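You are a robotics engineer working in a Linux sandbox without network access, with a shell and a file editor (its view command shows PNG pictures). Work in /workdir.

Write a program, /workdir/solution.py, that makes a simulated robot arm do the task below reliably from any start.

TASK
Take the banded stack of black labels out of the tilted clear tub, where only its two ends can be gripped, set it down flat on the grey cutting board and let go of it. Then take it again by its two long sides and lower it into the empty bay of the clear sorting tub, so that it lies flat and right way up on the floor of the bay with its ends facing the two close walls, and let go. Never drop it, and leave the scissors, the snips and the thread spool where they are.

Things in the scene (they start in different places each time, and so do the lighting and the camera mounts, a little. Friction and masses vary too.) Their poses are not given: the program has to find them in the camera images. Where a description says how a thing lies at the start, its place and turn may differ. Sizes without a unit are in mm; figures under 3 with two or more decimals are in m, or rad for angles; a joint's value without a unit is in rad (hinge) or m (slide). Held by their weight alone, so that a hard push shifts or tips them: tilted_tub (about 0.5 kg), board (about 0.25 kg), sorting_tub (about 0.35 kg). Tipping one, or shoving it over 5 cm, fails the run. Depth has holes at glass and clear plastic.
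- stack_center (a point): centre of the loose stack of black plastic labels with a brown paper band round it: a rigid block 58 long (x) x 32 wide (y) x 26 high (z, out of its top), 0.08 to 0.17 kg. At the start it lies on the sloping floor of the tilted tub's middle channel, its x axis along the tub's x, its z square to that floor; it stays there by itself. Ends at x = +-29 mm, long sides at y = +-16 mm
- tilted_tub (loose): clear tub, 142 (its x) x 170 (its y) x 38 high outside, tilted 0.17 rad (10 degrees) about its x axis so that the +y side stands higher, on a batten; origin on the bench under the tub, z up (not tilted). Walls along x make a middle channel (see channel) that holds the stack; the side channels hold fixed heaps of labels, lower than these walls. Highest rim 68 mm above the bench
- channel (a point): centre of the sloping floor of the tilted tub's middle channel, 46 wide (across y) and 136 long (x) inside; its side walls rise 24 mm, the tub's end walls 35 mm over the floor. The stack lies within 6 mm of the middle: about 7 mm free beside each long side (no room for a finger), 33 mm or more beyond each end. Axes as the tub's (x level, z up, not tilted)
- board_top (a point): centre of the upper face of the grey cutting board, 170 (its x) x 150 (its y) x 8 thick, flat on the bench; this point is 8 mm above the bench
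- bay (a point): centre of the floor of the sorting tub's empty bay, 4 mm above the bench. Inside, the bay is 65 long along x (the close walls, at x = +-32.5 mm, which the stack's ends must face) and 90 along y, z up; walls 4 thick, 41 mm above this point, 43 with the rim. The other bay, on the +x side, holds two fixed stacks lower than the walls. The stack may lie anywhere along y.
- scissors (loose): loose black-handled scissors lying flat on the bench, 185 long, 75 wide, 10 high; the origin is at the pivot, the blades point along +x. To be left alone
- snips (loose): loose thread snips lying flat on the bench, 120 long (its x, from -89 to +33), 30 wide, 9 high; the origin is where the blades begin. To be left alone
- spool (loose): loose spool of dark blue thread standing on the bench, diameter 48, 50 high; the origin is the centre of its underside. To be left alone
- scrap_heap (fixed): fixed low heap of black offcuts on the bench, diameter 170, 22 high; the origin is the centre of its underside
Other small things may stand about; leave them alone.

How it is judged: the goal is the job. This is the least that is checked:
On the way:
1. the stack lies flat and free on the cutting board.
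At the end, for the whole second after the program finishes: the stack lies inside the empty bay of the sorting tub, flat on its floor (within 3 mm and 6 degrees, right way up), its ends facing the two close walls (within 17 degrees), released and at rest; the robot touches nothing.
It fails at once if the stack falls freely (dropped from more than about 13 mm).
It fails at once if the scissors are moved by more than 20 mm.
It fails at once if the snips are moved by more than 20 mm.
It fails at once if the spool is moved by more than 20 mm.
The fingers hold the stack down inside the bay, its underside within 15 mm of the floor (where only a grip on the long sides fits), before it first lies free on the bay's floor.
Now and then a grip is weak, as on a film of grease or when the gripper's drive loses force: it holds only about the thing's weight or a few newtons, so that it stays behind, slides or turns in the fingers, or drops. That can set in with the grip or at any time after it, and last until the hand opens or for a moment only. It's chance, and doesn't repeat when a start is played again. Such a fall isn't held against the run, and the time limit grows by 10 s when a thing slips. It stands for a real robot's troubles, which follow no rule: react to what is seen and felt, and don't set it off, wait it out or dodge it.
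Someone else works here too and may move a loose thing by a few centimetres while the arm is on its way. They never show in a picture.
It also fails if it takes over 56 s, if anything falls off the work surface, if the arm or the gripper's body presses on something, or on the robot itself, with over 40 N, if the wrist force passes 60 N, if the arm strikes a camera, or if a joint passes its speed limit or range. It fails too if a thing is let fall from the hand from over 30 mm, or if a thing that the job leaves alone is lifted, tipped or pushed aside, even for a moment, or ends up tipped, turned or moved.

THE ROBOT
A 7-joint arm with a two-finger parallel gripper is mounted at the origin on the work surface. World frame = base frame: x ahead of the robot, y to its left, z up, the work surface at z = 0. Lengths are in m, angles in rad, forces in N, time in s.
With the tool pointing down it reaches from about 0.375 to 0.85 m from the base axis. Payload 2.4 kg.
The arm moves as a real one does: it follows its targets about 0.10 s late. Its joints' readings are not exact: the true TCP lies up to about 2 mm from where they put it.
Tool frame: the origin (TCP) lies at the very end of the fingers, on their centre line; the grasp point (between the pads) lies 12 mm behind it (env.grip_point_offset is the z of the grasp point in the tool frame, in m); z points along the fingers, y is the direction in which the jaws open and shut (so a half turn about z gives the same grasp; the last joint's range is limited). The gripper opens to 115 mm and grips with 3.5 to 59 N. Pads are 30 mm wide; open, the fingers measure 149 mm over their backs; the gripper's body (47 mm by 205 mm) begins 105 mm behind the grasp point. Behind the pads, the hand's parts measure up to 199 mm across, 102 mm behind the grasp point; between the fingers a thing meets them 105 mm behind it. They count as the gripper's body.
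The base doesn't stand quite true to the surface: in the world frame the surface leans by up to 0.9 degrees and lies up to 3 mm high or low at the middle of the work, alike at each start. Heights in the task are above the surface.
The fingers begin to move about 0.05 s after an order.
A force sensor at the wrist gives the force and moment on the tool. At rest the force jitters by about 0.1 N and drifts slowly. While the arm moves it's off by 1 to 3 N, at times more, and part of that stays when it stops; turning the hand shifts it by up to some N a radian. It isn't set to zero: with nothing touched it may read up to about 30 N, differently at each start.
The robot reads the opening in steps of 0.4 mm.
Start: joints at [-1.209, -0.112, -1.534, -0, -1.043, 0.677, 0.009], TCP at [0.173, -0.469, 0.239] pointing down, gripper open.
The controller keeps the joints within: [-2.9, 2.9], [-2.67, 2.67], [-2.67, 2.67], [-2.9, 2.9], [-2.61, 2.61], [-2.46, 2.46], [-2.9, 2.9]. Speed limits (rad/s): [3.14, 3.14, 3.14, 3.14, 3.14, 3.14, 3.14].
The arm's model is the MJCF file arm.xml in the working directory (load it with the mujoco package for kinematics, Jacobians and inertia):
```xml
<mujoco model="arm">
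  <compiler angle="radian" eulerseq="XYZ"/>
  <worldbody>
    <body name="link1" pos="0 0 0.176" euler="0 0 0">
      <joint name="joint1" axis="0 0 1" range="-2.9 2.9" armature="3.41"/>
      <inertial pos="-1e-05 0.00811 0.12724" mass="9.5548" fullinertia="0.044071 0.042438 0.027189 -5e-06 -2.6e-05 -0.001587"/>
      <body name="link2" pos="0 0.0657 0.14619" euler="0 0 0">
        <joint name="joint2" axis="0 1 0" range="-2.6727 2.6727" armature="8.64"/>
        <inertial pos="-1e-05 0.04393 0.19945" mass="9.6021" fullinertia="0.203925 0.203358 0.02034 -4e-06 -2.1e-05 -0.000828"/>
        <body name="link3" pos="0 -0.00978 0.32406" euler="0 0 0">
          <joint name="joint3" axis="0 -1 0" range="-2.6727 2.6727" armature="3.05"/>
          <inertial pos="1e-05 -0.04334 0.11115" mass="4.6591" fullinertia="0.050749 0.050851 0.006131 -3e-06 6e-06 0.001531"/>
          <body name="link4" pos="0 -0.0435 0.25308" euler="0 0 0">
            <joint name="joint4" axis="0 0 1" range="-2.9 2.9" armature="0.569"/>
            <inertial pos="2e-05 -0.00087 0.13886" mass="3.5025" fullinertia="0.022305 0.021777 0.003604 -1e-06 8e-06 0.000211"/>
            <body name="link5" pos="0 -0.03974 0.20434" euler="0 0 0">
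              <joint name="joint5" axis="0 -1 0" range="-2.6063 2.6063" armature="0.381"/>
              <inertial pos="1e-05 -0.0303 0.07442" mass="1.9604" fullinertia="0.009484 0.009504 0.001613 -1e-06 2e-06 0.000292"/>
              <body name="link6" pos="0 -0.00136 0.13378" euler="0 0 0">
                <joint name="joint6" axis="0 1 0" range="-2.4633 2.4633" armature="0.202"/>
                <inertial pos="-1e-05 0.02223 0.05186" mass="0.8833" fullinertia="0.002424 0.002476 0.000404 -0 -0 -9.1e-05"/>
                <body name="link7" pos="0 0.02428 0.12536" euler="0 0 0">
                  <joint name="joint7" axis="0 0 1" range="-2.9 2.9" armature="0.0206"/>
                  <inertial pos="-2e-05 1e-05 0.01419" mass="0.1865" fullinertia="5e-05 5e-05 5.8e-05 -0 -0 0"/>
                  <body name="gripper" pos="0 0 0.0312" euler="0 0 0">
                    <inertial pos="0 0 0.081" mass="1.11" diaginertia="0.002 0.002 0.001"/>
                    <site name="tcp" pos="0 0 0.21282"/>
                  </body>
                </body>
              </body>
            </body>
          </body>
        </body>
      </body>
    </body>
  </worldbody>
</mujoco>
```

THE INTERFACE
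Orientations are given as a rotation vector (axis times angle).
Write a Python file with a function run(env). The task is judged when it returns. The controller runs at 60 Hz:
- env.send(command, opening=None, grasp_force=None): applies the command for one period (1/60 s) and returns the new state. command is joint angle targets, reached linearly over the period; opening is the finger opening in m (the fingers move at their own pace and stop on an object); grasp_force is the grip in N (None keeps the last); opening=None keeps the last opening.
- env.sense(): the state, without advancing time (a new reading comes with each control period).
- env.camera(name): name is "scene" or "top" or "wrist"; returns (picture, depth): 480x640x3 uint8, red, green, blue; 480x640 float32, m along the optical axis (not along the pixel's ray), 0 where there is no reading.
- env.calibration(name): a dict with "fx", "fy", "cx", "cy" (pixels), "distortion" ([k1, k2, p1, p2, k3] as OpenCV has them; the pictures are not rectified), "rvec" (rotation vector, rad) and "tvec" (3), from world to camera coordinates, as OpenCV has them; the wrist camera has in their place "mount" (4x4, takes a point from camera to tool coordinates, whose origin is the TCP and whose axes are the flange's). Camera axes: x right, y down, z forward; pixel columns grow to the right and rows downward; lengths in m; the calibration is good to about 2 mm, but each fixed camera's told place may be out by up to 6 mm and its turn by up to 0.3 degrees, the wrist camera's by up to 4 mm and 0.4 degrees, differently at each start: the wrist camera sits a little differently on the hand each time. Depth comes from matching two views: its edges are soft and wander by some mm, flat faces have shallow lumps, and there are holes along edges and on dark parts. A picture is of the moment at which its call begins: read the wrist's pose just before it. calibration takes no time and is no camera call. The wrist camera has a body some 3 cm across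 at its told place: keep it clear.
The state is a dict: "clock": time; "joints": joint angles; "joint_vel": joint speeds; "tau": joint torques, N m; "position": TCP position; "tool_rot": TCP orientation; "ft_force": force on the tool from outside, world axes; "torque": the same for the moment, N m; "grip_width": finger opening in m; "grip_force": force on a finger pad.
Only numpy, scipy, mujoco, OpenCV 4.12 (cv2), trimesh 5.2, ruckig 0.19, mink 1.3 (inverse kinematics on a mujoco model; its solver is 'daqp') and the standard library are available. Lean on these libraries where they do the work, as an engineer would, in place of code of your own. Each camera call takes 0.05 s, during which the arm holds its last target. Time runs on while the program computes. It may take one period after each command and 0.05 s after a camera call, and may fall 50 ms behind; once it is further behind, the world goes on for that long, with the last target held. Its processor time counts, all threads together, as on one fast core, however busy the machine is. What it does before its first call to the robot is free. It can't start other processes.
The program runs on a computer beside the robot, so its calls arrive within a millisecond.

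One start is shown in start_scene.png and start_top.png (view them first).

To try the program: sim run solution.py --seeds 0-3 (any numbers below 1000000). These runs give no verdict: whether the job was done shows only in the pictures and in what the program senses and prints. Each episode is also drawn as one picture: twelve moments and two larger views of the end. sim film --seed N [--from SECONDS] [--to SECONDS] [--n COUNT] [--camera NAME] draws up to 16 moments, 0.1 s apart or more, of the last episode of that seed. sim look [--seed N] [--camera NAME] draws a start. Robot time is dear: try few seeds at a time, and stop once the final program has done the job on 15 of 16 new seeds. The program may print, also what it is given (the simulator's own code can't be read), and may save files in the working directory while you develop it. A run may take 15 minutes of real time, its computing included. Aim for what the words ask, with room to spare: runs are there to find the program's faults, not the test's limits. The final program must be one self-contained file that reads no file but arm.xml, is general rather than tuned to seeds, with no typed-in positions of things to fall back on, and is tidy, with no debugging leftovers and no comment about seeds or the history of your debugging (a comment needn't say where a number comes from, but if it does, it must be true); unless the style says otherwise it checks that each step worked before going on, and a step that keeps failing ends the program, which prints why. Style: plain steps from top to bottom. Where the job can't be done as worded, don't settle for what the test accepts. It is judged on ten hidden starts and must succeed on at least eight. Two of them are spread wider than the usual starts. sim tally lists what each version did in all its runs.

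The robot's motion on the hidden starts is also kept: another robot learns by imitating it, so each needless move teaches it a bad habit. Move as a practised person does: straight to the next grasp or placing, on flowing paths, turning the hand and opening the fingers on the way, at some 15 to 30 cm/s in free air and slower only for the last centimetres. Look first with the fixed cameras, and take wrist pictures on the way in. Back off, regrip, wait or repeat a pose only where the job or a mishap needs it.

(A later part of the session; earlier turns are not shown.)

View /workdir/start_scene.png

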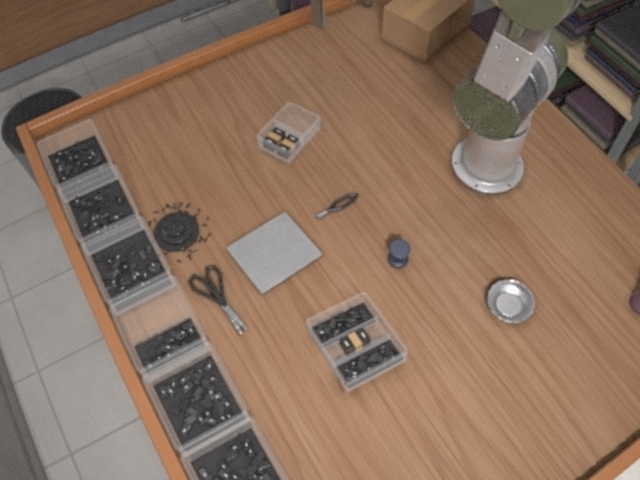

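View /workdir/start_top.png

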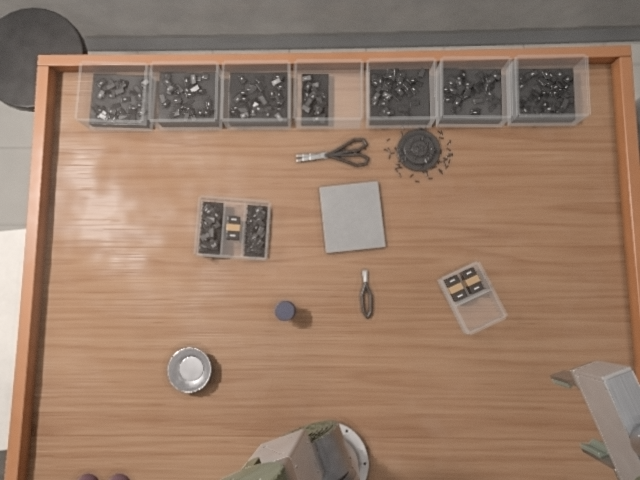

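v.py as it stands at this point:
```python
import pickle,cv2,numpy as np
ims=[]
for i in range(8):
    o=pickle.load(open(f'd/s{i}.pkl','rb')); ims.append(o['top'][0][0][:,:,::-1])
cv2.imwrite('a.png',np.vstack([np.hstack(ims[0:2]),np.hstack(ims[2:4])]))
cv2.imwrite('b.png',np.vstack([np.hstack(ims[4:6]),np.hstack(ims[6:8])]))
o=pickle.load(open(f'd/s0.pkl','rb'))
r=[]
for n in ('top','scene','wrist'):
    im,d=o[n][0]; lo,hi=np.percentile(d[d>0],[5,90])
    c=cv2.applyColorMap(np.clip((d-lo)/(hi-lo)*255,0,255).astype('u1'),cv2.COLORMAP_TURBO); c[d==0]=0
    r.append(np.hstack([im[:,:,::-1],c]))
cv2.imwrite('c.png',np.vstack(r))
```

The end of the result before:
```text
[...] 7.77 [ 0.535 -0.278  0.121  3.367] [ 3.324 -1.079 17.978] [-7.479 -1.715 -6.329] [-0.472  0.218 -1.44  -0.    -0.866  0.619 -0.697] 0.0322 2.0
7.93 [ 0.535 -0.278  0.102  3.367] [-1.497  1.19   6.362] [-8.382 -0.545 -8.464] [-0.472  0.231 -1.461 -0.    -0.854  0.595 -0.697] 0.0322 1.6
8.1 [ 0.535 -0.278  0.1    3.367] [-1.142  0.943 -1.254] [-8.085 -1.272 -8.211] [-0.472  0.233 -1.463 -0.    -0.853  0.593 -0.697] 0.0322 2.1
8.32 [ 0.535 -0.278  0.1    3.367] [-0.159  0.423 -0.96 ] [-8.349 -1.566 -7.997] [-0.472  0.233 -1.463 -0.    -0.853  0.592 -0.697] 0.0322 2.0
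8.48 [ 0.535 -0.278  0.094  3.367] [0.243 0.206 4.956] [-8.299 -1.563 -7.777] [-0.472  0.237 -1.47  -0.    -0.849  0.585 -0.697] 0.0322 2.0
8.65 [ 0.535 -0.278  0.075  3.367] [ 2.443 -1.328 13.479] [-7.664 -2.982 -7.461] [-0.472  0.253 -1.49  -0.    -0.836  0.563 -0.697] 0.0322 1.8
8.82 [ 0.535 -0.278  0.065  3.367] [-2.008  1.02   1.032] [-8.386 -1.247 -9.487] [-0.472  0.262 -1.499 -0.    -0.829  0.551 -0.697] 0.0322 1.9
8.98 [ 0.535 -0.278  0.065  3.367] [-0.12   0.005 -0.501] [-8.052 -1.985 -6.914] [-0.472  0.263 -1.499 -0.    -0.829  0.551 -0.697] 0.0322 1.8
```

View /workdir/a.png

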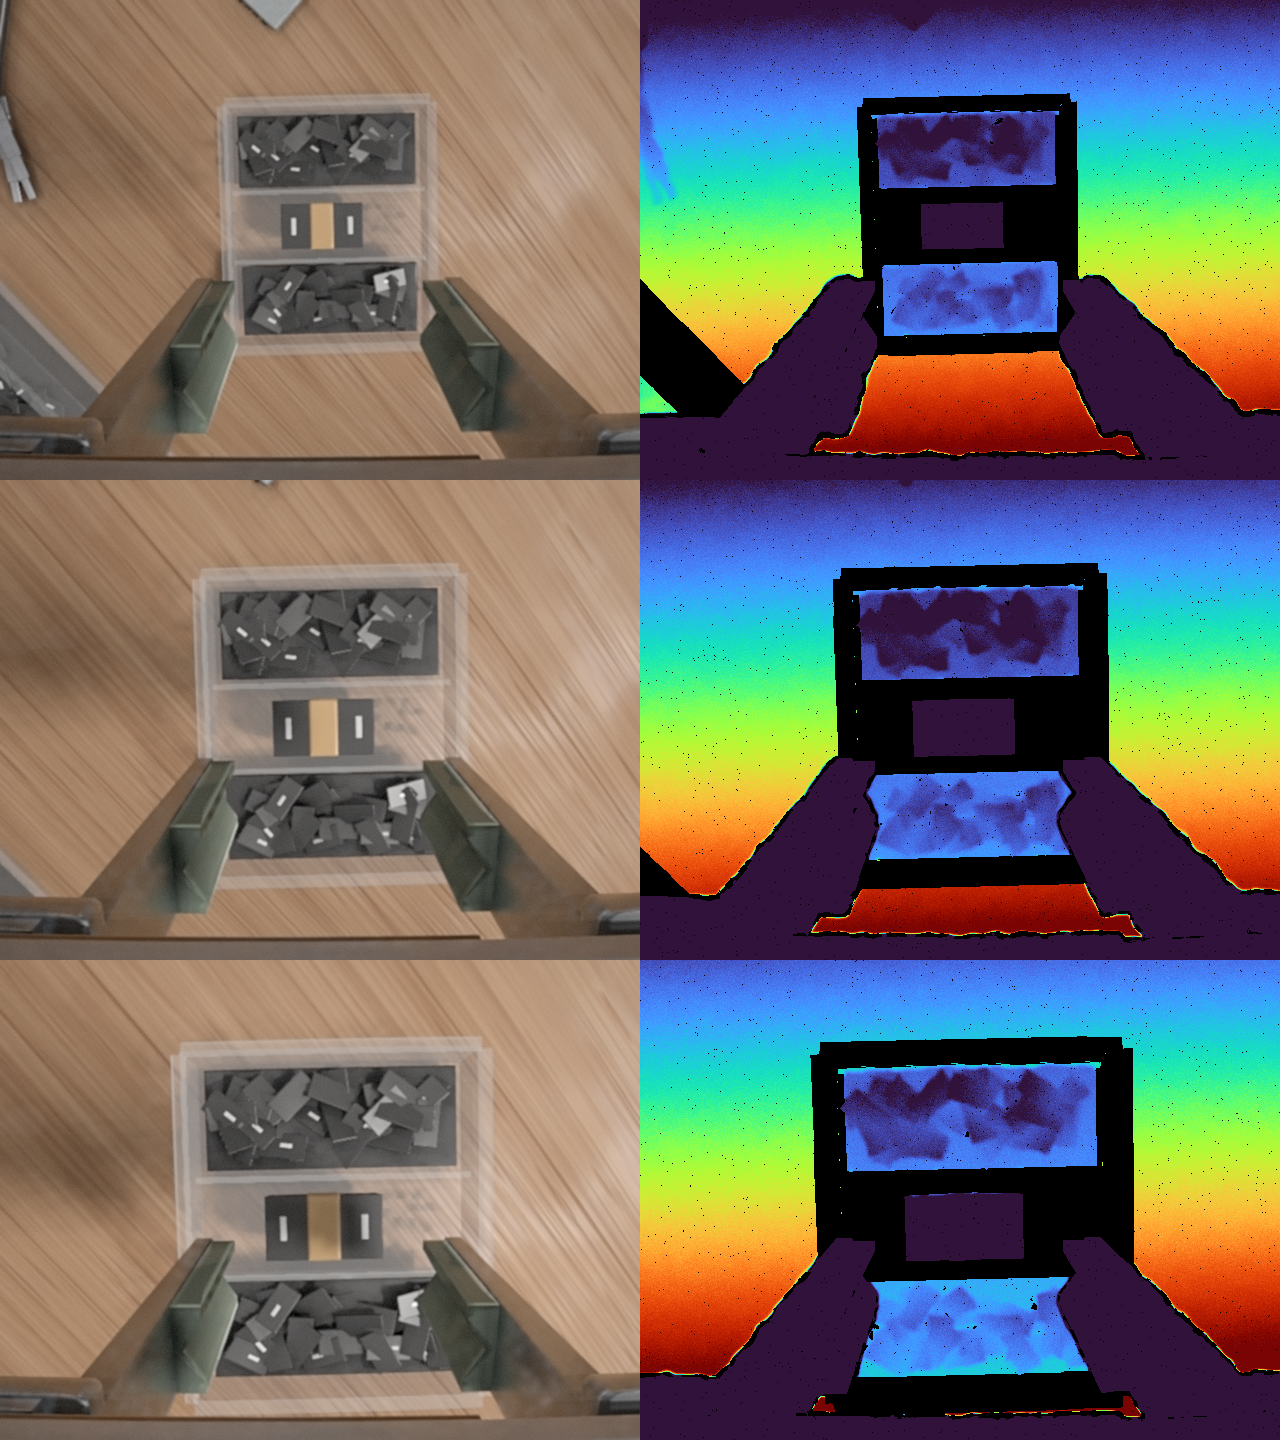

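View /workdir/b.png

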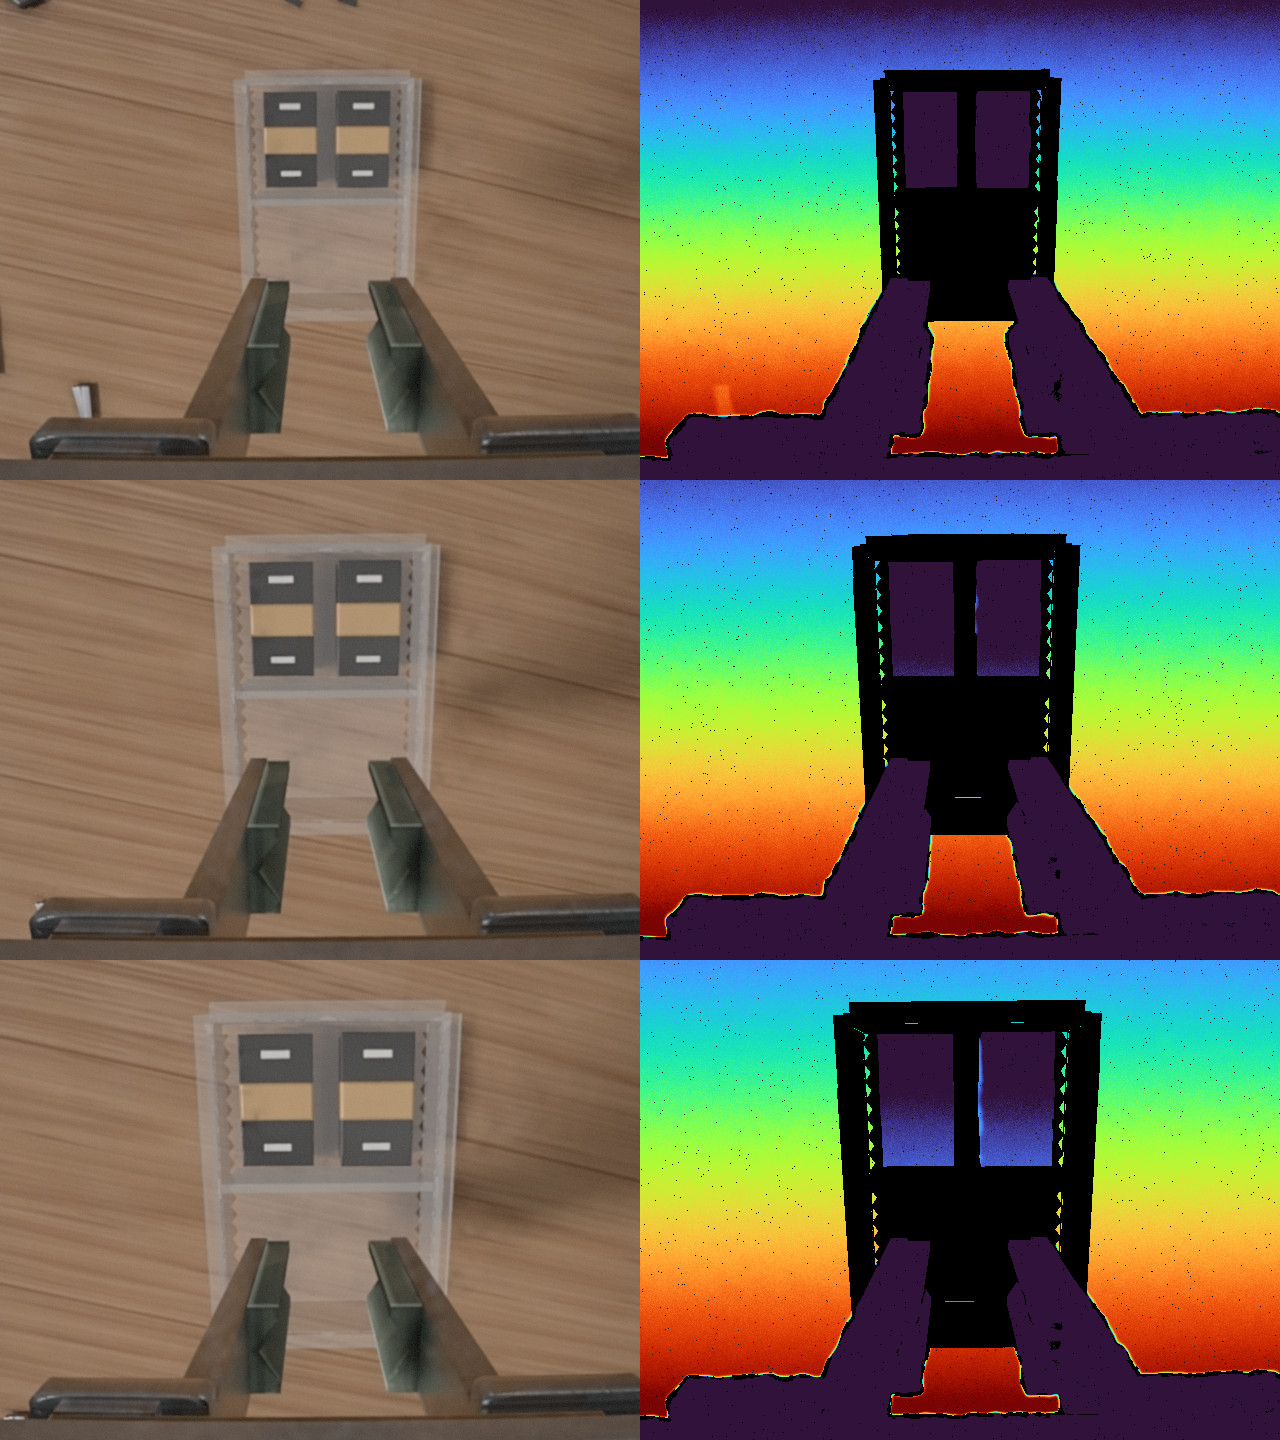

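```bash
cd /workdir; cat > v3.py <<'E'
import pickle,cv2,numpy as np
from scipy.spatial.transform import Rotation as Rot
np.set_printoptions(precision=2,suppress=True,linewidth=200)
top,log,shots=pickle.load(open('d/ex.pkl','rb'))
out=[]
for i,(s,(im,d),c) in enumerate(shots):
    K=np.array([[c['fx'],0,c['cx']],[0,c['fy'],c['cy']],[0,0,1]])
    uv=np.stack(np.meshgrid(np.arange(640.),np.arange(480.)),-1).reshape(-1,1,2)
    ray=np.dstack([cv2.undistortPoints(uv,K,c['distortion']).reshape(480,640,2),np.ones((480,640))])
    T=np.eye(4);T[:3,:3]=Rot.from_rotvec(s['tool_rot']).as_matrix();T[:3,3]=s['position'];W=T@c['mount']
    ray=ray@W[:3,:3].T; C=W[:3,3]; P=C+ray*d[...,None]
    b=(d>0)&(abs(P[...,2])<.008); print(i,'bench',np.median(P[b][:,2])*1000,'tcp',s['position']*1000)
    n,lab,st,_=cv2.connectedComponentsWithStats((d>0).astype('u1'),connectivity=4)
    for k in range(1,n):
        if 2500<st[k,4]<11000 and st[k,2]<125:
            m=lab==k; Q=P[m]; A=np.c_[Q[:,:2]-Q[:,:2].mean(0),np.ones(len(Q))]; kk=np.linalg.lstsq(A,Q[:,2],rcond=None)[0]
            nn=np.array([-kk[0],-kk[1],1]); Pp=C+ray*(((Q.mean(0)-C)@nn)/(ray@nn))[...,None]
            print('  stack',Q.mean(0)*1000,'slope',kk[:2],np.round(np.hstack(cv2.minAreaRect((Pp[m][:,:2]*1000).astype('f4'))),2))
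            mm=cv2.erode(cv2.morphologyEx(m.astype('u1'),cv2.MORPH_CLOSE,np.ones((5,5))),np.ones((5,5)))>0
            for nm,w in (('mark',im[...,2]>140),('band',im[...,0].astype(int)-im[...,2]>40)):
              n2,l2=cv2.connectedComponents((mm&w).astype('u1'))
              for j in range(1,n2): print('     ',nm,np.round(np.hstack(cv2.minAreaRect((Pp[l2==j][:,:2]*1000).astype('f4'))),2))
    if i>=3:
        for z in (.047+np.median(P[b][:,2]),):
            a=3.367; ex=-np.array([np.cos(a),np.sin(a),0]); ey=np.array([-ex[1],ex[0],0])
            gx,gy=np.meshgrid(np.arange(120,-50,-.25),np.arange(70,-70,-.25),indexing='ij')
            G=np.array([.535,-.278,z])+(gx[...,None]*ex+gy[...,None]*ey)/1000
            pc=(G-C)@W[:3,:3]; u=cv2.projectPoints(pc.reshape(-1,3),np.zeros(3),np.zeros(3),K,c['distortion'])[0].reshape(*gx.shape,2).astype('f4')
            o=cv2.remap(im,u,None,cv2.INTER_LINEAR)[:,:,::-1].copy(); h=cv2.remap((d>0).astype('u1')*255,u,None,cv2.INTER_LINEAR)
            g=o[:,240:320,0].mean(1); 
            print('  blue profile',[(120-r*.25,int(g[r])) for r in range(300,380,4)])
            print('  far hole edge',120-.25*np.argmax(h[:,200]<128),120-.25*np.argmax(h[:,360]<128),'near',120-.25*(679-np.argmax(h[::-1,280]<128)),'sides',70-.25*np.argmax(h[200]<128),70-.25*(559-np.argmax(h[200,::-1]<128)))
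            for r in range(0,680,40): cv2.putText(o,str(int(120-r*.25)),(0,r+4),0,.4,(0,0,255)); o[r,25:45]=(0,0,255)
            out.append(o)
    if i==2:
        Pt=(P-T[:3,3])@T[:3,:3]*1000
        for z in range(-100,5,8):
            m=(d>0)&(abs(Pt[...,2]-z)<2)&(Pt[...,1]>0); 
            if m.sum()>5: print('finger z',z,np.percentile(Pt[m][:,0],[2,98]),np.percentile(Pt[m][:,1],[2,98]))
cv2.imwrite('a.png',np.hstack(out))
E
python v3.py
```

View /workdir/a.png

View /workdir/pics/film_10_0.png

```text
0 bench 4.097969425172321 tcp [583.74 245.57 198.87]
  stack [581.   242.07  47.18] slope [0.11 0.13] [581.02 242.13  31.61  57.84  52.22]
      mark [569.62 238.35   6.93   0.    51.17]
      mark [565.29 254.35  12.52   2.83  51.3 ]
      mark [596.93 230.11  11.82   3.53  50.89]
      mark [573.32 242.94   2.08   0.    51.17]
      mark [581.28 253.96   9.76   1.41  51.18]
      band [581.04 242.1   28.89  15.96  52.74]
1 bench 4.212961556544492 tcp [584.47 246.52 129.31]
  stack [580.8  242.09  47.09] slope [0.12 0.13] [580.81 242.09  31.75  57.87  52.18]
      mark [575.58 246.67  28.64   1.71  51.26]
      mark [564.92 254.5   11.98   3.86  55.27]
      mark [596.53 230.05  11.23   2.85  50.94]
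      band [580.93 241.99  29.25  15.91  51.27]
2 bench 4.182103997811798 tcp [584.16 246.69  88.91]
  stack [580.54 241.94  46.85] slope [0.14 0.17] [580.49 241.91  32.49  57.88  52.72]
      mark [564.73 254.54  11.53   2.95  51.25]
      mark [596.59 230.35  11.03   2.45  51.02]
      mark [583.43 257.02   2.4    0.49  51.19]
      band [580.5  242.03  30.33  15.29  52.22]
finger z -100 [-14.84  -3.94] [18.46 63.55]
finger z -92 [-14.6    0.65] [44.07 57.27]
finger z -84 [-14.56   6.38] [44.57 67.84]
finger z -76 [-14.17  11.77] [44.59 54.2 ]
finger z -68 [-14.49  13.41] [44.61 53.98]
finger z -60 [-14.88  16.26] [36.47 53.14]
finger z -52 [-14.71  17.18] [36.83 57.88]
finger z -44 [-14.45  18.87] [36.59 52.23]
finger z -36 [-14.68  17.77] [36.92 53.92]
finger z -28 [-14.47  21.98] [36.45 55.39]
finger z -20 [-14.31  18.75] [36.19 55.78]
finger z -12 [-13.93  14.66] [36.18 52.02]
finger z -4 [-14.48  48.41] [36.6  91.38]
finger z 4 [ 3.45 43.95] [38.41 84.68]
3 bench 4.92531588694084 tcp [ 536.32 -275.53  149.33]
  stack [ 605.23 -284.09   34.79] slope [ 0.01 -0.04] [ 604.87 -284.35   57.38   33.34   13.49]
      mark [ 624.51 -279.67    2.91   11.94   13.13]
      mark [ 585.35 -288.95    2.45   12.26   13.4 ]
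      band [ 604.73 -284.36   15.54   30.93   13.3 ]
  stack [ 595.37 -241.51   35.14] slope [0. 0.] [ 594.64 -241.83   56.64   32.27   13.1 ]
      mark [ 614.25 -236.98    3.48   11.36   13.  ]
      mark [ 575.42 -246.15    2.45   11.69   13.04]
      band [ 594.82 -241.81   15.48   29.81   13.06]
  blue profile [(45.0, 88), (44.0, 90), (43.0, 94), (42.0, 95), (41.0, 95), (40.0, 108), (39.0, 117), (38.0, 116), (37.0, 117), (36.0, 118), (35.0, 118), (34.0, 119), (33.0, 132), (32.0, 137), (31.0, 136), (30.0, 133), (29.0, 125), (28.0, 121), (27.0, 121), (26.0, 121)]
  far hole edge 105.5 105.5 near -43.0 sides 52.25 -52.25
4 bench 4.949342055624889 tcp [ 535.25 -277.67   99.13]
  stack [ 605.76 -284.24   34.79] slope [ 0.01 -0.04] [ 605.23 -284.5    57.44   33.47   13.32]
      mark [ 624.7  -280.09    2.9    11.96   12.94]
      mark [ 585.61 -289.15    2.58   11.85   13.23]
      band [ 604.98 -284.33   15.96   31.03   13.18]
  stack [ 595.59 -241.82   35.15] slope [0. 0.] [ 594.97 -242.06   56.54   32.44   13.24]
      mark [ 614.35 -237.23    2.9    11.49   12.77]
      mark [ 591.01 -227.43    1.      0.     11.27]
      mark [ 575.34 -246.56    2.58   11.87   12.83]
      band [ 594.99 -241.85   15.44   29.93   12.85]
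  blue profile [(45.0, 92), (44.0, 95), (43.0, 96), (42.0, 96), (41.0, 97), (40.0, 115), (39.0, 118), (38.0, 119), (37.0, 120), (36.0, 121), (35.0, 120), (34.0, 122), (33.0, 135), (32.0, 140), (31.0, 140), (30.0, 135), (29.0, 124), (28.0, 121), (27.0, 121), (26.0, 120)]
  far hole edge 105.75 105.75 near -43.25 sides 52.25 -52.5
5 bench 4.960939031792705 tcp [ 534.87 -277.82   63.88]
  stack [ 605.86 -284.33   34.61] slope [ 0.01 -0.07] [ 605.02 -284.52   58.04   33.03   13.53]
      mark [ 624.49 -280.32    2.92   11.58   12.86]
      mark [ 608.37 -268.55    0.43    0.   -166.51]
      mark [ 606.24 -268.83    0.61    0.    147.76]
      mark [ 599.29 -270.5     8.7     0.44   13.51]
      mark [ 585.69 -289.56    2.69   11.56   13.49]
      band [ 605.   -284.5    16.01   31.26   13.25]
  stack [ 595.78 -242.02   35.13] slope [0. 0.] [ 594.86 -242.13   56.89   32.28   13.13]
      mark [ 614.34 -237.51    3.22   12.15   15.65]
      mark [ 597.58 -225.92    0.85    0.     11.02]
      mark [ 589.88 -227.87    5.62    0.     11.  ]
      mark [ 575.47 -246.78    2.69   12.08   12.83]
      band [ 595.03 -242.08   15.49   30.48   12.85]
  blue profile [(45.0, 93), (44.0, 96), (43.0, 97), (42.0, 96), (41.0, 103), (40.0, 120), (39.0, 121), (38.0, 122), (37.0, 122), (36.0, 123), (35.0, 123), (34.0, 125), (33.0, 140), (32.0, 142), (31.0, 141), (30.0, 137), (29.0, 126), (28.0, 122), (27.0, 122), (26.0, 121)]
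  far hole edge 105.5 106.0 near -43.0 sides 52.25 -53.0
```

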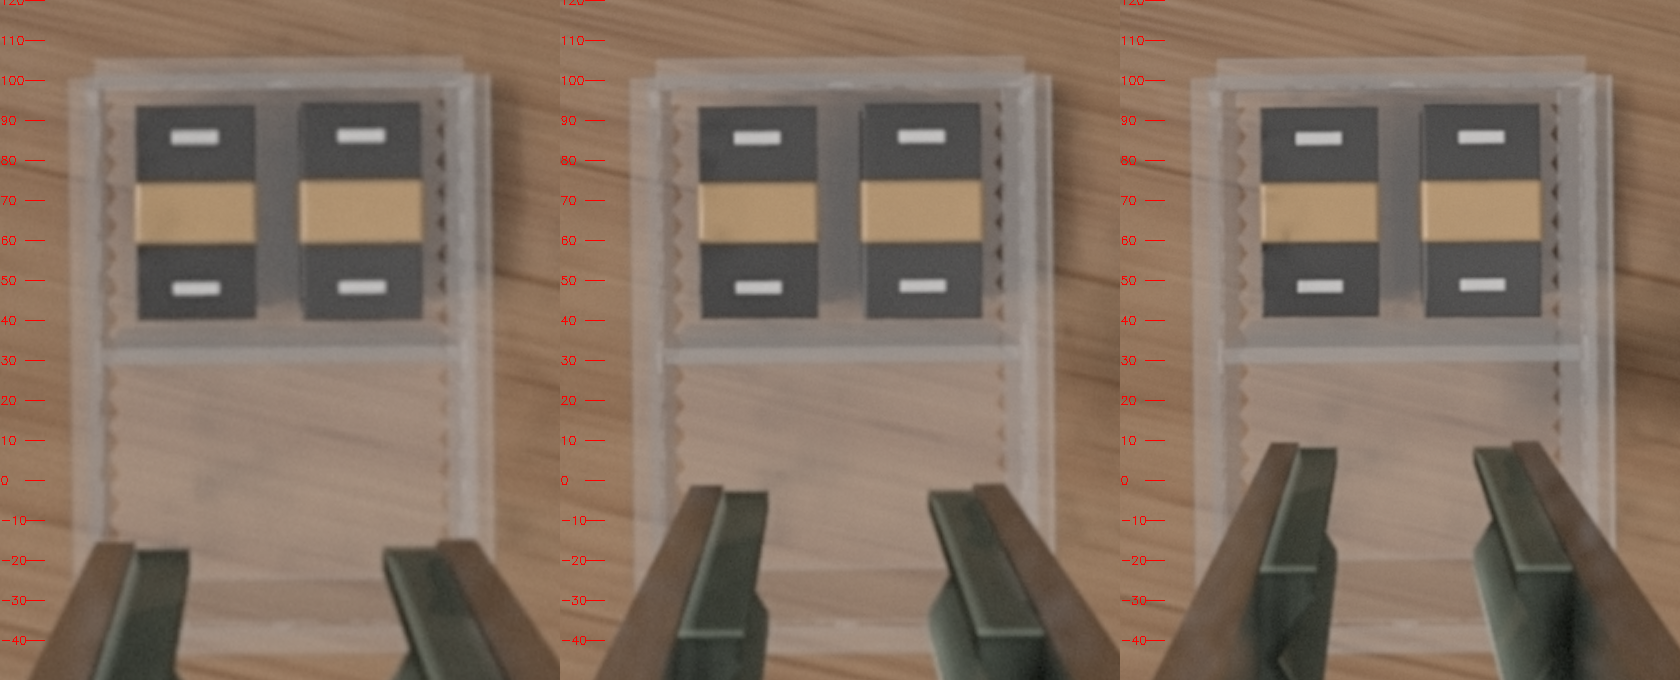

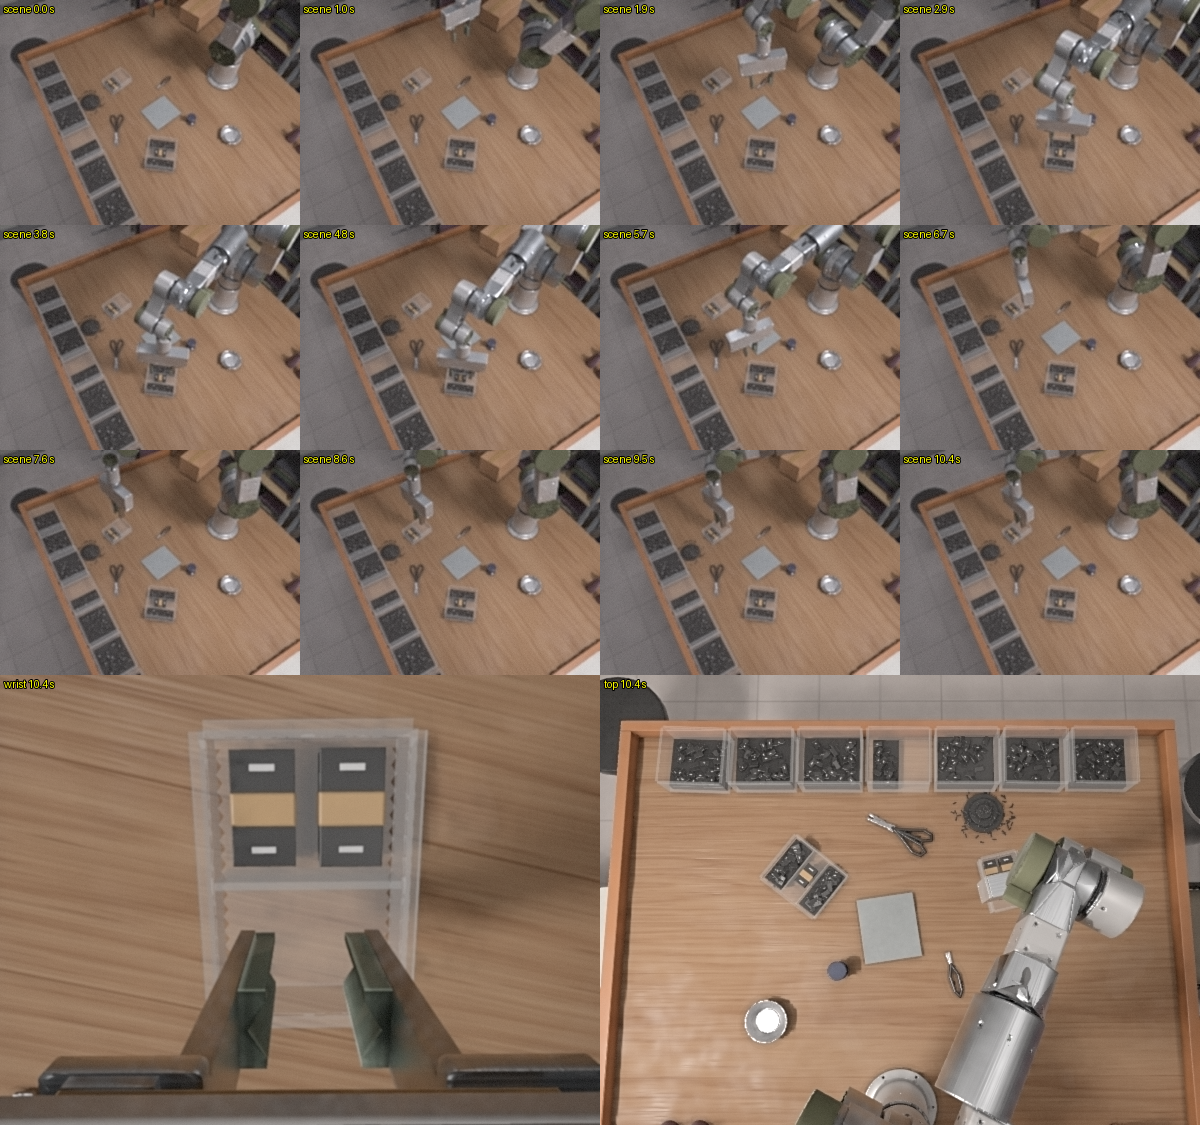

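```bash
cd /workdir; cat > p_head.py <<'E'
"""Move the banded stack from the tilted tub, by way of the cutting board, into the sorting tub.

Frames are 4x4 matrices in the world. A stack's frame sits in the middle of its upper face, x along
its length and z out of that face. A hand pose is the vector (x, y, z, yaw, lean_x, lean_y): the
hand points down, is turned by yaw and then leant by the rotation vector (lean_x, lean_y, 0).
"""
from collections import namedtuple

import cv2
import mink
import mujoco
import numpy as np
import ruckig
from scipy.spatial.transform import Rotation

DT = 1 / 60
UP = np.array([0.0, 0.0, 1.0])

# The things (m, rad)
LENGTH, WIDTH, HEIGHT = 0.058, 0.032, 0.026
BAND, MARK_X, MARK_SIZE = 0.016, 0.020, (0.003, 0.012)
TUB_SLOPE = 0.17
BOARD_SIZE = (0.150, 0.170)
PAIR_SPACING = 0.043        # between the two fixed stacks in the sorting tub
PAIR_TO_BAY = 0.070         # from midway between them to the middle of the empty bay
BAY_DEPTH = 0.043


class Mishap(Exception):
    """A step went wrong and may be tried again."""


# ---------------------------------------------------------------- geometry

def unit(v):
    return v / np.linalg.norm(v)


def frame(origin, x, z=UP):
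    """The frame with this z axis whose x axis is as near to x as can be."""
    y = unit(np.cross(z, x))
    T = np.eye(4)
    T[:3] = np.column_stack([np.cross(y, unit(z)), y, unit(z), origin])
    return T


def shifted(T, x=0.0, y=0.0, z=0.0):
    """T moved along its own axes."""
    return frame(T[:3] @ [x, y, z, 1], T[:3, 0], T[:3, 2])


def local(T, points):
    return (points - T[:3, 3]) @ T[:3, :3]


def heading(angle):
    return np.array([np.cos(angle), np.sin(angle), 0.0])


def bearing(v):
    return np.arctan2(v[1], v[0])


def angle_between(a, b):
    return np.arccos(np.clip(unit(a) @ unit(b), -1, 1))


def nearest_turn(angle, near, period=2 * np.pi):
    return angle + period * np.round((near - angle) / period)


def hand_frame(pose):
    lean = Rotation.from_rotvec([pose[4], pose[5], 0]).as_matrix()
    return frame(pose[:3], lean @ heading(pose[3]), -lean[:, 2])


def hand_pose(T, near_yaw):
    axis = np.cross(UP, -T[:3, 2])
    lean = axis / np.sinc(angle_between(UP, -T[:3, 2]) / np.pi)
    yaw = bearing(Rotation.from_rotvec(-lean).apply(T[:3, 0]))
    return np.array([*T[:3, 3], nearest_turn(yaw, near_yaw), *lean[:2]])


def fit_plane(points, tolerances):
    """A point on the plane and its upward normal, outliers dropped at each tolerance in turn."""
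    kept = points
    for tolerance in (*tolerances, np.inf):
        centre = kept.mean(0)
        normal = np.linalg.eigh(np.cov(kept.T))[1][:, 0]
        close = np.abs((points - centre) @ normal) < tolerance
        if close.sum() > 10:
            kept = points[close]
    return centre.astype(float), normal * np.sign(normal[2])


E
cat > p_see.py <<'E'
# ---------------------------------------------------------------- seeing

Stack = namedtuple("Stack", "frame marked")     # marked: the face with the white marks is up


class Camera:
    def __init__(self, env, name):
        self.env, self.name = env, name
        self.calib = c = env.calibration(name)
        self.K = np.array([[c["fx"], 0, c["cx"]], [0, c["fy"], c["cy"]], [0, 0, 1]])
        self.step = 2 if name == "wrist" else 1
        pixels = np.dstack(np.meshgrid(np.arange(0, 640, self.step), np.arange(0, 480, self.step)))
        xy = cv2.undistortPoints(pixels.reshape(-1, 1, 2).astype(np.float32), self.K, c["distortion"])
        self.rays = cv2.convertPointsToHomogeneous(xy).reshape(*pixels.shape[:2], 3)

    def look(self):
        return View(self, self.env.sense(), *self.env.camera(self.name))


class View:
    """One picture, with a world point and a warmth of colour for every step-th pixel."""

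    def __init__(self, camera, state, picture, depth):
        c, step = camera.calib, camera.step
        self.camera, self.picture, self.depth = camera, picture, depth
        turn = Rotation.from_rotvec(state["tool_rot"]).as_matrix()
        self.hand = frame(state["position"], turn[:, 0], turn[:, 2])
        if "mount" in c:
            self.eye = self.hand @ c["mount"]
        else:
            turn = Rotation.from_rotvec(c["rvec"]).as_matrix()
            self.eye = frame(-turn.T @ c["tvec"], turn[0], turn[2])
        self.valid = depth[::step, ::step] > 0
        self.points = cv2.transform(camera.rays * depth[::step, ::step, None], self.eye[:3])
        red, green, blue = cv2.split(cv2.blur(picture, (2, 2))[::step, ::step].astype(np.float32))
        self.warmth = (red - blue) / (red + green + blue + 1)

    def pixels(self, points):
        p = local(self.eye, points)
        xy = p[..., :2] / p[..., 2:]
        k1, k2, _, _, k3 = self.camera.calib["distortion"]
        r2 = (xy ** 2).sum(-1, keepdims=True)
        K = self.camera.K
        return (xy * (1 + r2 * (k1 + r2 * (k2 + r2 * k3))) * K.diagonal()[:2] + K[:2, 2]).astype(np.float32)

    def surface(self, points):
        """What the depth picture shows in the direction of each point, leaving out the holes."""
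        depth = cv2.remap(self.depth, self.pixels(points), None, cv2.INTER_NEAREST)
        scale = depth / local(self.eye, points)[..., 2]
        return (self.eye[:3, 3] + (points - self.eye[:3, 3]) * scale[..., None])[depth > 0]

    def blobs(self, mask, opening, least):
        """The points of each patch of the mask that has at least so many pixels."""
        mask = cv2.morphologyEx(mask.astype(np.uint8), cv2.MORPH_CLOSE, np.ones((2, 2)))
        mask = cv2.morphologyEx(mask, cv2.MORPH_OPEN, np.ones((opening, opening)))
        count, labels, stats, _ = cv2.connectedComponentsWithStats(mask, connectivity=4)
        for i in range(1, count):
            x, y, w, h, area = stats[i]
            if area >= least:
                box = np.s_[y:y + h, x:x + w]
                yield self.points[box][(labels[box] == i) & self.valid[box]]


def grid(T, half_x, half_y, cell):
    """World points on a rectangle in the xy plane of T, x along the columns."""
    x, y = np.meshgrid(*(np.arange(-round(h / cell), round(h / cell) + 1) * cell for h in (half_x, half_y)))
    return T[:3, 3] + x[..., None] * T[:3, 0] + y[..., None] * T[:3, 1]


def fit_face(view, T):
    """Refine a guess at a stack's frame by matching the band and marks; None if it is no stack."""
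    cell, half, margin = 0.0005, np.array([0.025, 0.011]), 0.010
    x, y, _ = np.abs(grid(np.eye(4), *half, cell)).transpose(2, 0, 1)

    def stripe(distance, width):
        return np.clip((width / 2 - distance) / cell + 0.5, 0, 1)

    band = stripe(x, BAND)
    marks = stripe(np.abs(x - MARK_X), MARK_SIZE[0]) * stripe(y, MARK_SIZE[1])
    pixel = np.linalg.norm(T[:3, 3] - view.eye[:3, 3]) / view.camera.K[0, 0]
    template = cv2.GaussianBlur((0.8 * band + marks).astype(np.float32), (0, 0), pixel / cell)
    red = np.ascontiguousarray(view.picture[..., 0])
    for _ in range(2):
        patch = cv2.remap(red, view.pixels(grid(T, *(half + margin), cell)), None, cv2.INTER_LINEAR)
        warp = np.array([[1, 0, margin / cell], [0, 1, margin / cell]], np.float32)
        try:
            score, warp = cv2.findTransformECC(template, patch.astype(np.float32), warp, cv2.MOTION_EUCLIDEAN,
                                               (cv2.TERM_CRITERIA_COUNT | cv2.TERM_CRITERIA_EPS, 20, 1e-4), None, 5)
        except cv2.error:
            return None
        middle = shifted(T, *(warp @ [*half / cell, 1] * cell - half - margin))[:3, 3]
        T = frame(middle, T[:3, :2] @ warp[:, 0], T[:3, 2])
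        points = view.surface(grid(T, 0.023, 0.010, 0.001))
        if score < 0.75 or len(points) < 300:
            return None
        centre, normal = fit_plane(points, (0.004, 0.002))
        if view.camera.name != "wrist":     # too far off to tell the slope of so small a face
            normal = UP
        ray = middle - view.eye[:3, 3]
        T = frame(middle + ray * ((centre - middle) @ normal) / (ray @ normal), T[:3, 0], normal)
    face = cv2.remap(red, view.pixels(grid(T, *half, cell)), None, cv2.INTER_LINEAR)
    black = np.median(face[x > BAND / 2 + 0.003])
    contrast = (face[marks > 0.9].mean() - black) / max(face[band > 0.9].mean() - black, 1)
    DBG(view.camera.name, 'fit', round(score, 3), round(contrast, 2), (T[:3, 3]*1000).round(1), np.degrees(bearing(T[:3,0])).round(1), T[:3,2].round(3))
    return Stack(T, contrast > 0.25)


def find_stacks(view):
    """Every banded stack in view: a brown patch of the band's size, well above the bench."""
    z = view.points[..., 2]
    stacks = []
    for points in view.blobs(view.valid & (view.warmth > 0.09) & (z > 0.019) & (z < 0.16), 3, 30):
        centre = np.median(points, 0).astype(float)
        points = points[np.abs(points[:, 2] - centre[2]) < 0.010]
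        if len(points) < 20:
            continue
        middle, size, angle = cv2.minAreaRect(points[:, :2])
        if not (0.008 < min(size) < 0.028 and 0.018 < max(size) < 0.046):
            continue
        along = heading(np.radians(angle + 90 * (size[0] > size[1])))
        stack = fit_face(view, frame([*middle, centre[2]], along))
        if stack and all(np.linalg.norm(stack.frame[:3, 3] - s.frame[:3, 3]) > 0.015 for s in stacks):
            stacks.append(stack)
    return stacks


def find_bay(view, stacks):
    """The frame of the empty bay's floor, x towards the two fixed stacks; None if they are not seen."""
    for i, a in enumerate(stacks):
        for b in stacks[:i]:
            gap = local(a.frame, b.frame[:3, 3])
            if np.linalg.norm(np.abs(gap) - [0, PAIR_SPACING, 0]) > 0.007:
                continue
            middle = (a.frame[:3, 3] + b.frame[:3, 3]) / 2
            across = np.cross(a.frame[:3, 3] - b.frame[:3, 3], UP)
            along = unit(across) + sum(s.frame[:3, 0] * np.sign(s.frame[:3, 0] @ across) for s in (a, b))
            # The bay's clear floor and walls give no depth, unlike the bench on the other side.
            sides = [shifted(frame(middle, sign * along), x=-PAIR_TO_BAY, z=-HEIGHT) for sign in (1, -1)]
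            bench = [(view.surface(grid(T, 0.024, 0.036, 0.004))[:, 2] < middle[2] - 0.015).sum() for T in sides]
            return sides[int(np.argmin(bench))]
    return None


def find_board(view):
    """The middle of the board's upper face: a low grey rectangle of the right size."""
    z = view.points[..., 2]
    for points in view.blobs(view.valid & (view.warmth < 0.06) & (z > -0.005) & (z < 0.026), 7, 1500):
        height = np.median(points[:, 2])
        middle, size, _ = cv2.minAreaRect(points[np.abs(points[:, 2] - height) < 0.005, :2])
        DBG(view.camera.name, 'board', np.round(middle,4), np.round(size,3), height)
        if np.abs(np.sort(size) - BOARD_SIZE).max() < 0.015:
            return np.array([*middle, height], float)
    return None


def on_tub_floor(view, T):
    """T with the slope of the tilted tub, whose higher side shows by the heaps beside the stack."""
    left, right = (np.median(view.surface(grid(shifted(T, y=y), 0.04, 0.01, 0.004))[:, 2]) for y in (0.05, -0.05))
    T = frame(T[:3, 3], T[:3, 0] * np.sign(left - right))
    return frame(T[:3, 3], T[:3, 0], UP * np.cos(TUB_SLOPE) - T[:3, 1] * np.sin(TUB_SLOPE))


E
cat > off.py <<'E'
import pickle,time,numpy as np
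np.set_printoptions(precision=4,suppress=True,linewidth=200)
DBG=print
exec(open('p_head.py').read()+open('p_see.py').read())
class E:
    def __init__(s,c): s.c=c
    def calibration(s,n): return s.c
def go(name,st,imd,c):
    cam=Camera(E(c),name); t=time.process_time(); v=View(cam,st,*imd); t1=time.process_time(); ss=find_stacks(v); t2=time.process_time(); bay=find_bay(v,ss); b=find_board(v)
    print('==>',name,len(ss),[s.marked for s in ss],'bay',None if bay is None else (bay[:3,3],np.degrees(bearing(bay[:3,0])).round(1)),'board',b,'ms',np.round([(t1-t)*1e3,(t2-t1)*1e3,(time.process_time()-t2)*1e3]))
    return v,ss
if __name__=='__main__':
    for i in range(8):
        o=pickle.load(open(f'd/s{i}.pkl','rb'))
        for n in ('top','scene'):
            DBG=print if n=='top' else lambda *a:0
            go(n,o['s'],*o[n])
    DBG=print
    top,log,shots=pickle.load(open('d/ex.pkl','rb'))
    for s,imd,c in shots: go('wrist',s,imd,c)
E
OMP_NUM_THREADS=1 python off.py
```

```text
Traceback (most recent call last):
  File "/workdir/off.py", line 17, in <module>
    go(n,o['s'],*o[n])
    ~~^^^^^^^^^^^^^^^^
  File "/workdir/off.py", line 9, in go
    cam=Camera(E(c),name); t=time.process_time(); v=View(cam,st,*imd); t1=time.process_time(); ss=find_stacks(v); t2=time.process_time(); bay=find_bay(v,ss); b=find_board(v)
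                                                                                                  ~~~~~~~~~~~^^^
  File "<string>", line 212, in find_stacks
cv2.error: OpenCV(4.12.0) /io/opencv/modules/imgproc/src/convhull.cpp:143: error: (-215:Assertion failed) total >= 0 && (depth == CV_32F || depth == CV_32S) in function 'convexHull'
```

```bash
cd /workdir; python -c "
import pickle,cv2,numpy as np;o=pickle.load(open('d/s0.pkl','rb'));print(o['top'][0][1].dtype, cv2.convertPointsToHomogeneous(np.zeros((3,1,2),'f4')).dtype)"
sed -i 's/reshape(\*pixels.shape\[:2\], 3)/&.astype(np.float32)/' p_see.py;  OMP_NUM_THREADS=1 python off.py
```

```text
float32 float32
Traceback (most recent call last):
  File "/workdir/off.py", line 17, in <module>
    go(n,o['s'],*o[n])
    ~~^^^^^^^^^^^^^^^^
  File "/workdir/off.py", line 9, in go
    cam=Camera(E(c),name); t=time.process_time(); v=View(cam,st,*imd); t1=time.process_time(); ss=find_stacks(v); t2=time.process_time(); bay=find_bay(v,ss); b=find_board(v)
                                                                                                  ~~~~~~~~~~~^^^
  File "<string>", line 212, in find_stacks
cv2.error: OpenCV(4.12.0) /io/opencv/modules/imgproc/src/convhull.cpp:143: error: (-215:Assertion failed) total >= 0 && (depth == CV_32F || depth == CV_32S) in function 'convexHull'
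```

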